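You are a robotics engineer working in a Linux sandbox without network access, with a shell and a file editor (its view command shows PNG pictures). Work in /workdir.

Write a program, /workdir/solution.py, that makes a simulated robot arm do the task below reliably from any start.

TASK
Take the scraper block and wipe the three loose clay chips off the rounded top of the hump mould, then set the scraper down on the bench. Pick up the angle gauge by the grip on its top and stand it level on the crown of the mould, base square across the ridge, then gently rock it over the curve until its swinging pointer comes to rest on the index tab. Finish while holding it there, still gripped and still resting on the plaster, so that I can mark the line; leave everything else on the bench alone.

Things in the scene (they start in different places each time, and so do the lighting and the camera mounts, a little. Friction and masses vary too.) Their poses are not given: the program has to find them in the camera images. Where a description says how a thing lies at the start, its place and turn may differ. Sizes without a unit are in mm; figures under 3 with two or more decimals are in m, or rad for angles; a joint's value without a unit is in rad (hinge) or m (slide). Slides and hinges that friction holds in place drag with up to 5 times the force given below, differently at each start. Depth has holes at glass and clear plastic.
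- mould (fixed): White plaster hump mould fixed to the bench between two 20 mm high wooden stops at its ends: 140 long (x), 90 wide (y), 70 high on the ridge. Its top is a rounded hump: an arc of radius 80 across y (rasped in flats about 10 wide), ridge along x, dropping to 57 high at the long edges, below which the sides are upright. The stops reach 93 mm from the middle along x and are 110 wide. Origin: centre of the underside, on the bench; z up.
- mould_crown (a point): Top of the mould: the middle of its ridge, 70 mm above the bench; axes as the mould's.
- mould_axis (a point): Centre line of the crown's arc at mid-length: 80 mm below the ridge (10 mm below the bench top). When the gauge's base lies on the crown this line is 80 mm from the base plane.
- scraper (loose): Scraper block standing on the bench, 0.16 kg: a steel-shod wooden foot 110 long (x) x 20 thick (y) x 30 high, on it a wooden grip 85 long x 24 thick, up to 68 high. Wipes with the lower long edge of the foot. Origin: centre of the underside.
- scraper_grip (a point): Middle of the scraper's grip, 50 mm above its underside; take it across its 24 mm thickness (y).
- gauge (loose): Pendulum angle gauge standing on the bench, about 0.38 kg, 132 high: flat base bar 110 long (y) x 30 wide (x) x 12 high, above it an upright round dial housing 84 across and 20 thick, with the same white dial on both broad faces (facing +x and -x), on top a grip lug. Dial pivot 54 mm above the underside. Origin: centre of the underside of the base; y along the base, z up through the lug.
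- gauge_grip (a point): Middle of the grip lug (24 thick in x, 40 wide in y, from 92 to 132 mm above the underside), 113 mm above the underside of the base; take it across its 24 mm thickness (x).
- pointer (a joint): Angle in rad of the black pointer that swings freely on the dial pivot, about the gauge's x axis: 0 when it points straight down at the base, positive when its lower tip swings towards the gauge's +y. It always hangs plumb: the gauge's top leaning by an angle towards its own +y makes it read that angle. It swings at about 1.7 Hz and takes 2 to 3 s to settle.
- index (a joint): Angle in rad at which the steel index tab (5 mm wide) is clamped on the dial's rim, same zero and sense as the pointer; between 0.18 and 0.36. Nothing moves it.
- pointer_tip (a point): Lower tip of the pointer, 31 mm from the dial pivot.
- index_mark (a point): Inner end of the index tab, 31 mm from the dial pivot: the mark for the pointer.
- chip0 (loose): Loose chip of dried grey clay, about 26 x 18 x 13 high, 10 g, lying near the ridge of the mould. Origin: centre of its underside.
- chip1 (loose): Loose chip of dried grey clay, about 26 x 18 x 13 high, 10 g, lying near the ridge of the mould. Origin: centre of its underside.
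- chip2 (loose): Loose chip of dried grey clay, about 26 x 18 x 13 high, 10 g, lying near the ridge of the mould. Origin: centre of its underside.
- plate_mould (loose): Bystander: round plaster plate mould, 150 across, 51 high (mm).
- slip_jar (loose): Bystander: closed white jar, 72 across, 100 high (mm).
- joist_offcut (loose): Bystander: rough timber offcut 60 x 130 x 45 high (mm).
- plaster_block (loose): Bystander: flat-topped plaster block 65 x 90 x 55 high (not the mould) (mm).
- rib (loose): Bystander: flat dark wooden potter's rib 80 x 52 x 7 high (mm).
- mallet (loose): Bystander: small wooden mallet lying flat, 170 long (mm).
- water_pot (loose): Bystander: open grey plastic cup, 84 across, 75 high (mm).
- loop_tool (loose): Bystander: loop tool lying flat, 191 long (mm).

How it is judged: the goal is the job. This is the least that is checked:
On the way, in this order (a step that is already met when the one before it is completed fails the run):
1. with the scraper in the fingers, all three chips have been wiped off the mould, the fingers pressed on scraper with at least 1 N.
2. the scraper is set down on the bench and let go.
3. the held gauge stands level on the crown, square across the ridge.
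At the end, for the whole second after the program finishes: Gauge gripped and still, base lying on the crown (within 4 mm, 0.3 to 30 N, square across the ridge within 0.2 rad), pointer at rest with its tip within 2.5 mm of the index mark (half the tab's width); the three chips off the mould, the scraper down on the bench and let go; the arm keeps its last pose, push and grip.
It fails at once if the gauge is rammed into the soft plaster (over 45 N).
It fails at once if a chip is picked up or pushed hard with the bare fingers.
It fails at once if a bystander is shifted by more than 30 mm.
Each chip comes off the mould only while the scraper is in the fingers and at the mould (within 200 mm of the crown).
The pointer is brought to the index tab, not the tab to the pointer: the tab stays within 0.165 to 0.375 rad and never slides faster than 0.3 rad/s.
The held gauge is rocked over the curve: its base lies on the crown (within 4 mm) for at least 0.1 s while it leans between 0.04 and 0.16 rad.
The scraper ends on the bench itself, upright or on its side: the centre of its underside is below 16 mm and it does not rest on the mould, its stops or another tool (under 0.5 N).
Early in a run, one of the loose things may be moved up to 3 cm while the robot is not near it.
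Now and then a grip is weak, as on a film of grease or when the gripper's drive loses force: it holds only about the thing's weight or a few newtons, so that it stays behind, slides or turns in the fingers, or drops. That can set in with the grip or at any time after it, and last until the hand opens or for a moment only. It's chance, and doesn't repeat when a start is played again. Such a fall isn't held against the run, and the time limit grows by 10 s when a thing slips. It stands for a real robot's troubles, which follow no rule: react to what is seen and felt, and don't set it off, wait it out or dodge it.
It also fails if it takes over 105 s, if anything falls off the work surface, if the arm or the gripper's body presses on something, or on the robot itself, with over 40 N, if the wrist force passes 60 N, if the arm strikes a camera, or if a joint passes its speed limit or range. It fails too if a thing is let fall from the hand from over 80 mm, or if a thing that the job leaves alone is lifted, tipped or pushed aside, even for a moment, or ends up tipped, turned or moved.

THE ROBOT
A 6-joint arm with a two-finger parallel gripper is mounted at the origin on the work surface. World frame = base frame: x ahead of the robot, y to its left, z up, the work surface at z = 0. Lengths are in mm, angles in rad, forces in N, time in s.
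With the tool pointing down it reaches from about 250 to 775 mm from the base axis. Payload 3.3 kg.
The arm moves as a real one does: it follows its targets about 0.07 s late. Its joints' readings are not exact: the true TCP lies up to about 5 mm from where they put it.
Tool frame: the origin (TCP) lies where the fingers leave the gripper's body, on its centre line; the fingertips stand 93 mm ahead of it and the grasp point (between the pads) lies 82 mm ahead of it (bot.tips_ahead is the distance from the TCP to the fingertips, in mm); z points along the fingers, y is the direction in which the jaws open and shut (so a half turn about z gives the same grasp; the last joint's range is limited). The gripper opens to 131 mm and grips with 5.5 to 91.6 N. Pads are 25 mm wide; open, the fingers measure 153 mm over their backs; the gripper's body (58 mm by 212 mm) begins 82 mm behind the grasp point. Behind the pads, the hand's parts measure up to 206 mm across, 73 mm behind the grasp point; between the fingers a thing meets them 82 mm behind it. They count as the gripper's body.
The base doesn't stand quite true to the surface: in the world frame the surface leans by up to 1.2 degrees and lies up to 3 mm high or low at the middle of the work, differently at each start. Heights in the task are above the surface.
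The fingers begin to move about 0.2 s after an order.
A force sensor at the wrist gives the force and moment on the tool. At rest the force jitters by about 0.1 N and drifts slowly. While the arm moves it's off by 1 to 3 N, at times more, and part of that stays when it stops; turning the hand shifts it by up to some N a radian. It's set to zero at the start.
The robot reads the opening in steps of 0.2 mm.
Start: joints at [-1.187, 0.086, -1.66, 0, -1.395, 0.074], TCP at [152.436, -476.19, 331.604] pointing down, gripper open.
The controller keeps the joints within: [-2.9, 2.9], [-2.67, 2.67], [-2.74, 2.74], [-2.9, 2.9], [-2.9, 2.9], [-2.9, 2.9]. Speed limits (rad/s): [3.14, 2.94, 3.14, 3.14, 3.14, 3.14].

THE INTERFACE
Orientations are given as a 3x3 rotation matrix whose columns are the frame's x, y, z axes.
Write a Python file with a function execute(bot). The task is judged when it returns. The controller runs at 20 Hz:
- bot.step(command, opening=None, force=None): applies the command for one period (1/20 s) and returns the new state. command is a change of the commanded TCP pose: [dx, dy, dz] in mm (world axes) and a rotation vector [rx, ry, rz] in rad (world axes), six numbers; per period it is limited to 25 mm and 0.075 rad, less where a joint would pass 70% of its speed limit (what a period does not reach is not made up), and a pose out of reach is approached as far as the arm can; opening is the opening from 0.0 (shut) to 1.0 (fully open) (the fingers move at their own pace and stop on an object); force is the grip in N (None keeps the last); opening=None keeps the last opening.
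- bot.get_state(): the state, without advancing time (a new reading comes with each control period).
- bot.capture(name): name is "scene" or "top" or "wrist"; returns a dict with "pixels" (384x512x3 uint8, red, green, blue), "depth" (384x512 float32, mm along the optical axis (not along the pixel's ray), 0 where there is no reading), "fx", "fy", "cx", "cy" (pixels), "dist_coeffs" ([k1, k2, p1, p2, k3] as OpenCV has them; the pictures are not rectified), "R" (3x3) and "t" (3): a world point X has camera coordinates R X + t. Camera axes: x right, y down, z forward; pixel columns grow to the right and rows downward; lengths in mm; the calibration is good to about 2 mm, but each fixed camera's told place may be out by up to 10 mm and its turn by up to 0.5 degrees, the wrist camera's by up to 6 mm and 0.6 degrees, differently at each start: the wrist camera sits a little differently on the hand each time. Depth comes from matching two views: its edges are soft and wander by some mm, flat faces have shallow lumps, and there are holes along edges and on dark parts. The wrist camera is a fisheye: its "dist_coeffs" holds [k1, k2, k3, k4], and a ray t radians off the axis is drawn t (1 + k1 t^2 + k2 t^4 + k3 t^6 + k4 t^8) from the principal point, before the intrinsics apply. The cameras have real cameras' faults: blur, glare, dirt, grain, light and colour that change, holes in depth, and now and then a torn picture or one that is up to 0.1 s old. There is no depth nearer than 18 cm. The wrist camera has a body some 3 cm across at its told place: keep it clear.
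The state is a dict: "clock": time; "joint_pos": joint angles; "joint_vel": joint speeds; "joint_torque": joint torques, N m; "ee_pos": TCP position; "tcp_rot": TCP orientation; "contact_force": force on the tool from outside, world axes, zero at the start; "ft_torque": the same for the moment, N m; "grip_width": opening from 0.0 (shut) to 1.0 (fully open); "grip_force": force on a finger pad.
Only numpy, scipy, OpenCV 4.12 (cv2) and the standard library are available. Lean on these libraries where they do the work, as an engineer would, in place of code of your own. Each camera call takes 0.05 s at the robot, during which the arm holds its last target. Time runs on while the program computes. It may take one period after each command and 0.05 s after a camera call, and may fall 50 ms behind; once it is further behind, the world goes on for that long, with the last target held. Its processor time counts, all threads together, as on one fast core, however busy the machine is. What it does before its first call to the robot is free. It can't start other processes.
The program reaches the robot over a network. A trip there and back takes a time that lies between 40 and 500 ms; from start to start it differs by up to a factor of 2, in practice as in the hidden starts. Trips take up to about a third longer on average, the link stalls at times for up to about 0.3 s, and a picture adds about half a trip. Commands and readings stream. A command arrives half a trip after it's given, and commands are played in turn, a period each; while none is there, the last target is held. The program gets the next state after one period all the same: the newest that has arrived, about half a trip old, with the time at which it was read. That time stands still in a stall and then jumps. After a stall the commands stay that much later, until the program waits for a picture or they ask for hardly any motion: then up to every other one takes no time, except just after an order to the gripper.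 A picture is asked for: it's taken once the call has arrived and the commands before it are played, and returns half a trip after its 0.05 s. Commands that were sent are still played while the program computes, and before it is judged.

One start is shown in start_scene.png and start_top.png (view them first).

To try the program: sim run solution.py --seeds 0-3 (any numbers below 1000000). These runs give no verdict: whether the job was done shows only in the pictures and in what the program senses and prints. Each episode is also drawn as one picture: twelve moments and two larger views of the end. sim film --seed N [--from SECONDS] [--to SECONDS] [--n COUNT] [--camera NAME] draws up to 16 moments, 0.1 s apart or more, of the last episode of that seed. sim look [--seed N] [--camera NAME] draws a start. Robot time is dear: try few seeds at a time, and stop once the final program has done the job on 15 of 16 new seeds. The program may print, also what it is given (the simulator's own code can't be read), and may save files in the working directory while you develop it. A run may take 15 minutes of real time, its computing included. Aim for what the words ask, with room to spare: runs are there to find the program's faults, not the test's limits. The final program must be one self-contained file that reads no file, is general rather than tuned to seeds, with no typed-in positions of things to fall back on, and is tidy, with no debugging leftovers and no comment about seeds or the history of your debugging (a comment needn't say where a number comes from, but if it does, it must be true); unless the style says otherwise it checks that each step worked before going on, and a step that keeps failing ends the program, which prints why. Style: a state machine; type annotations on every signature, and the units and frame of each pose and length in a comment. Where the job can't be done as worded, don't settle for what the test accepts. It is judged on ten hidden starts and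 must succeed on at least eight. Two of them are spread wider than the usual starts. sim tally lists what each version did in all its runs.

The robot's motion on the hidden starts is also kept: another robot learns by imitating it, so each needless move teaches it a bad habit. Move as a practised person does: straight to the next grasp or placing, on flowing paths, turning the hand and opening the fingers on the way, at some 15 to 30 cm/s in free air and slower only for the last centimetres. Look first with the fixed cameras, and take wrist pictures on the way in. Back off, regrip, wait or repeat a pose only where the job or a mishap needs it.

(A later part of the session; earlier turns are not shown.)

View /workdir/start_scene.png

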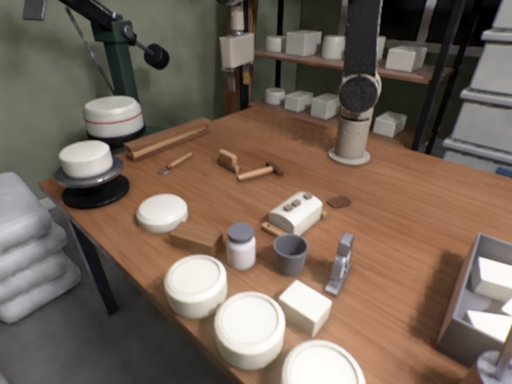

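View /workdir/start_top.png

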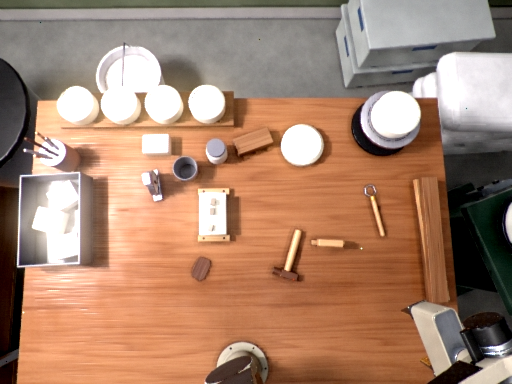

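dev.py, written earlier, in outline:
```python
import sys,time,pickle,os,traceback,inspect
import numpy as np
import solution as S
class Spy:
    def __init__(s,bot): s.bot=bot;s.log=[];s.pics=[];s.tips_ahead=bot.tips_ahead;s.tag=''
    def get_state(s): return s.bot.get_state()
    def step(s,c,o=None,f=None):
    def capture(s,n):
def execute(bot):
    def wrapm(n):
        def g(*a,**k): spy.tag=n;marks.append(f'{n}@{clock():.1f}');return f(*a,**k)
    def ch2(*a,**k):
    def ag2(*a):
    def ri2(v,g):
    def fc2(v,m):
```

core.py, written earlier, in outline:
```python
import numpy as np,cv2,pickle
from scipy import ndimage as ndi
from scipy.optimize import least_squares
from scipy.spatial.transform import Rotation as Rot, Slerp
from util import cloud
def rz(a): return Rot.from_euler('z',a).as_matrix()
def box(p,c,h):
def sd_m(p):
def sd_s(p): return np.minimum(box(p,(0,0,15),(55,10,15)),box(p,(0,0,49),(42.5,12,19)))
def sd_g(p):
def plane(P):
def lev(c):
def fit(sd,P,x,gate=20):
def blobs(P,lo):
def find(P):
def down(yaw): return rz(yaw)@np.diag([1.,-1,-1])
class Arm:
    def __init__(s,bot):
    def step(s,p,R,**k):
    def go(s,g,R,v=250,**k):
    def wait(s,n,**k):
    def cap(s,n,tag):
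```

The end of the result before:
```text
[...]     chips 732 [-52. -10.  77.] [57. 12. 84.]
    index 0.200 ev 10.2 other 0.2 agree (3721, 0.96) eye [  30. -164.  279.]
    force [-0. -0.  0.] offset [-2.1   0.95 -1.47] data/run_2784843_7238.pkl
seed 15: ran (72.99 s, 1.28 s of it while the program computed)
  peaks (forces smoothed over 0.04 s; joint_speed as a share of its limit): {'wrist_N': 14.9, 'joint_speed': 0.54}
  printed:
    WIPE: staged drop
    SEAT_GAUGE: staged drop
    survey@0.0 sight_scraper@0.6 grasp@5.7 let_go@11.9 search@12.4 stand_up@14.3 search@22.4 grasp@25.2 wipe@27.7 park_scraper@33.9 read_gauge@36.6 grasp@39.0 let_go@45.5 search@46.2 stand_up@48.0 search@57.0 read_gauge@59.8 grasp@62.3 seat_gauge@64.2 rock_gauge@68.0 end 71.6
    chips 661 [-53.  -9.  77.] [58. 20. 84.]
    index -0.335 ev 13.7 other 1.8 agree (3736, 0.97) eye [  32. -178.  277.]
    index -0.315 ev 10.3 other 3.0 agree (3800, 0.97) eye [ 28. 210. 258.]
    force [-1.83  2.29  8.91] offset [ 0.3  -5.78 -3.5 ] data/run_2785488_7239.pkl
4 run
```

```bash
cd /workdir; cat > ver.py <<'E'
import sys;sys.path.insert(0,'/workdir')
import dev,pickle,os,numpy as np,solution as S
def HOOK(job,spy):
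    r=job.run
    def run():
        r();a=job.arm;a.hold(1.0);print('force after 1 s',a.force)
        G=a.measured()@job.held;a.move([S.at_height(a.pose,a.pose[2]+100)],[150])
        want=np.arctan2(493-260,1125-610)+np.pi/2;d=(want-S.heading(G)+np.pi/2)%np.pi-np.pi/2
        G2=S.frame(rotvec=(0,0,d))@G;G2[:3,3]=(610,260,235)
        a.move([job.carrying(G2)],[200]);a.hold(3)
        pickle.dump(([dict(spy.bot.capture('scene')) for _ in range(8)],a.bench@G2,job.index),open(f'/workdir/data/ver_{os.getpid()}.pkl','wb'))
    job.run=run
dev.HOOK=HOOK
execute=dev.execute
E
sim run ver.py --seeds 20-25 | grep -v "held scr\|drawn"; cat > t7.py <<'E'
from core import *
import glob,solution as S
o=[]
for f in sorted(glob.glob('data/ver_*')):
    cs,G,idx=pickle.load(open(f,'rb'));c=cs[0];im=np.mean([q['pixels'] for q in cs],0).astype('f4')
    P=S.Lens(c).points(c);G=S.fit_shape(S.GAUGE,P,G,(0,1,2),(25,10,4))
    C=S.into(G,-c['t']@c['R']);s=np.sign(C[1]);piv=(G@S.frame((0,s*12,54)))[:3,3];h=np.cross(G[:3,1],[0,0,1])*-s
    u,v=np.meshgrid(np.arange(-60,60,.25),np.arange(55,-65,-.25));uv=proj(c,piv+u[...,None]*h+v[...,None]*np.array([0,0,1.])).astype('f4')
    r=cv2.remap(im,uv[...,0],uv[...,1],cv2.INTER_CUBIC)[...,::-1];lo,hi=np.percentile(r[100:400,130:350],[1,95]);r=np.clip((r-lo)/(hi-lo)*235,0,255).astype('u1').copy();cv2.putText(r,f'{idx:.2f}',(5,25),0,.8,(0,0,255),2);o.append(r)
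cv2.imwrite('m.png',np.vstack([np.hstack(o[:3]),np.hstack(o[3:6])]))
E
python3 t7.py
```

View /workdir/m.png

```text
seed 20: ran (38.2 s, 0.62 s of it while the program computed)
  peaks (forces smoothed over 0.04 s; joint_speed as a share of its limit): {'wrist_N': 12.26, 'joint_speed': 0.41}
  printed:
    Done: the gauge is held on the crown, leaning 0.29 rad.
    force after 1 s [-0.97 -1.14  8.29]
    survey@0.0 sight_scraper@0.7 grasp@4.5 wipe@5.9 park_scraper@12.1 read_gauge@15.0 grasp@17.6 seat_gauge@19.6 rock_gauge@24.0 end 36.8
    chips 732 [-55. -20.  77.] [54.  9. 84.]
    index -0.290 ev 9.4 other -0.1 agree (3628, 0.97) eye [  7. 223. 255.]
    held gauge t=22.2 d=[-0.3 -0.3 -1.5] pitch=0.001 agree=(875, 0.98) seat=[-0.002, -30.012, 0.083] gf=14
    held gauge t=27.1 d=[-0.3 -0.4 -0.6] pitch=0.001 agree=(875, 0.98) seat=[-0.29, 0.431, -0.291] gf=80
    touch 0.43 push 4 2 2 1 -0 2 5 9 11 11 11 11 11 11 11 11 10 17 6 2 1 1 2 1 2 3 4 5 7 8 8 8 8 8 8 9 9 9 8 8 8 8 8 8 8 max gap 0.07
    force [ 0.42  0.11 -0.82] offset [ 0.13 -0.24 -2.32] data/run_2791681_12222.pkl
seed 21: ran (38.6 s, 0.6 s of it while the program computed)
  peaks (forces smoothed over 0.04 s; joint_speed as a share of its limit): {'wrist_N': 9.97, 'joint_speed': 0.49}
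  printed:
    Done: the gauge is held on the crown, leaning 0.25 rad.
    force after 1 s [0.66 0.47 8.79]
    survey@0.0 sight_scraper@0.8 grasp@4.8 wipe@6.3 park_scraper@12.4 read_gauge@15.6 grasp@17.6 seat_gauge@19.6 rock_gauge@24.5 end 37.2
    chips 748 [-53. -14.  76.] [63. 21. 84.]
    index 0.250 ev 10.8 other 0.7 agree (3116, 0.98) eye [  24. -169.  305.]
    held gauge t=22.8 d=[ 2.1 -0.5  2.7] pitch=0.004 agree=(900, 0.99) seat=[-0.005, -26.433, 3.388] gf=14
    held gauge t=27.4 d=[ 1.7 -0.6  2.6] pitch=0.002 agree=(932, 0.99) seat=[0.253, -0.303, -0.73] gf=80
    touch -0.3 push 4 6 11 11 11 11 11 11 11 10 5 -0 -0 11 8 10 10 10 9 9 9 10 11 10 10 10 9 9 9 9 9 9 9 9 9 9 max gap 0.43
    force [ 0.26 -0.18 -0.03] offset [ 2.07 -0.   -3.15] data/run_2792140_12221.pkl
seed 22: ran (35.96 s, 0.6 s of it while the program computed)
  peaks (forces smoothed over 0.04 s; joint_speed as a share of its limit): {'wrist_N': 14.29, 'joint_speed': 0.38}
  printed:
    Done: the gauge is held on the crown, leaning 0.27 rad.
    force after 1 s [-0.74  1.97  9.38]
    survey@0.0 sight_scraper@0.6 grasp@4.0 wipe@5.2 park_scraper@11.3 read_gauge@14.2 grasp@16.4 seat_gauge@18.3 rock_gauge@23.1 end 34.6
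    chips 714 [-57. -13.  77.] [55. 21. 84.]
    index 0.270 ev 9.4 other 2.0 agree (3599, 0.98) eye [  23. -180.  281.]
    held gauge t=21.2 d=[ 1.2  0.8 -2.1] pitch=0.007 agree=(902, 0.97) seat=[-0.008, -31.169, 2.865] gf=14
    held gauge t=26.0 d=[ 1.3  0.7 -1.6] pitch=0.006 agree=(942, 0.98) seat=[0.27, -0.202, 0.087] gf=80
    touch -0.2 push 3 7 10 10 10 10 10 10 10 10 5 7 10 15 17 19 18 14 9 4 -0 0 0 0 4 8 9 10 10 10 10 10 10 10 10 10 10 10 max gap 1.36
    force [ 0.06 -0.13 -0.11] offset [-1.47  0.57  0.03] data/run_2791890_12223.pkl
seed 23: ran (39.88 s, 0.6 s of it while the program computed)
  peaks (forces smoothed over 0.04 s; joint_speed as a share of its limit): {'wrist_N': 11.1, 'joint_speed': 0.37}
  printed:
    Done: the gauge is held on the crown, leaning 0.19 rad.
    force after 1 s [0.49 0.77 9.48]
    survey@0.0 sight_scraper@0.7 grasp@6.3 wipe@7.6 park_scraper@14.7 read_gauge@18.1 grasp@20.2 seat_gauge@22.2 rock_gauge@26.6 end 38.5
    chips 728 [-53. -10.  76.] [50. 17. 84.]
    index -0.185 ev 7.6 other 0.5 agree (2946, 0.97) eye [ 29. 239. 281.]
    held gauge t=24.8 d=[ 2.5 -0.5  0. ] pitch=0.001 agree=(915, 0.97) seat=[0.001, -29.635, 3.471] gf=14
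    held gauge t=29.0 d=[ 1.7  0.  -0.2] pitch=0.002 agree=(933, 0.96) seat=[-0.186, -0.508, -0.596] gf=80
    touch -0.51 push 4 4 9 11 11 11 11 11 11 11 11 7 2 6 6 7 7 8 7 8 9 8 8 9 9 9 9 9 9 9 9 9 10 max gap 0.3
    force [-0.48  0.62 -0.2 ] offset [-1.49  0.48 -5.98] data/run_2791896_12225.pkl
seed 24: ran (37.01 s, 0.52 s of it while the program computed)
  peaks (forces smoothed over 0.04 s; joint_speed as a share of its limit): {'wrist_N': 18.49, 'joint_speed': 0.48}
  printed:
    Done: the gauge is held on the crown, leaning 0.32 rad.
    force after 1 s [ 0.03  3.05 11.96]
    survey@0.0 sight_scraper@0.6 grasp@3.6 wipe@5.0 park_scraper@12.1 read_gauge@15.0 grasp@17.6 seat_gauge@19.5 rock_gauge@23.7 end 35.7
    chips 704 [-55. -19.  77.] [62. 13. 84.]
    index -0.320 ev 12.9 other -0.1 agree (3685, 0.97) eye [  1. 211. 262.]
    held gauge t=21.9 d=[-1.  -1.8 -0.9] pitch=-0.003 agree=(896, 0.99) seat=[0.002, -29.526, -0.749] gf=14
    held gauge t=26.9 d=[-1.  -0.8 -0.8] pitch=-0.006 agree=(900, 0.99) seat=[-0.318, -0.211, -0.179] gf=80
    touch -0.21 push 5 7 10 10 10 10 10 10 10 8 1 0 -0 3 5 6 7 10 14 18 22 20 18 17 15 16 14 15 14 13 13 12 11 11 11 11 11 10 12 12 max gap 0.27
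    force [ 0.18 -0.26  0.11] offset [ 5.21 -4.99  0.75] data/run_2795135_14990.pkl
seed 25: ran (37.86 s, 0.53 s of it while the program computed)
  peaks (forces smoothed over 0.04 s; joint_speed as a share of its limit): {'wrist_N': 22.95, 'joint_speed': 0.43}
  printed:
    Done: the gauge is held on the crown, leaning 0.30 rad.
    force after 1 s [-1.87 -2.16 11.68]
    survey@0.0 sight_scraper@0.7 grasp@3.9 wipe@5.2 park_scraper@12.3 read_gauge@15.3 grasp@17.2 seat_gauge@19.2 rock_gauge@23.7 end 36.5
    chips 729 [-60. -15.  77.] [53. 12. 85.]
    index 0.295 ev 8.6 other 0.5 agree (2833, 0.97) eye [  46. -201.  307.]
    held gauge t=22.0 d=[ 0.4  0.1 -1. ] pitch=0.005 agree=(952, 0.99) seat=[-0.005, -31.15, 1.866] gf=14
    held gauge t=27.0 d=[ 0.3  0.1 -1. ] pitch=0.006 agree=(978, 0.98) seat=[0.293, 0.229, 0.302] gf=80
    touch 0.23 push 3 6 11 11 11 11 11 11 11 11 17 29 27 25 25 23 18 12 3 -0 0 -0 0 0 -1 -0 0 -0 -0 2 4 6 7 8 8 10 12 12 12 12 max gap 2.51
    force [-0.06 -0.16  0.29] offset [-1.9  -4.17 -0.67] data/run_2795113_15405.pkl
6 run
```

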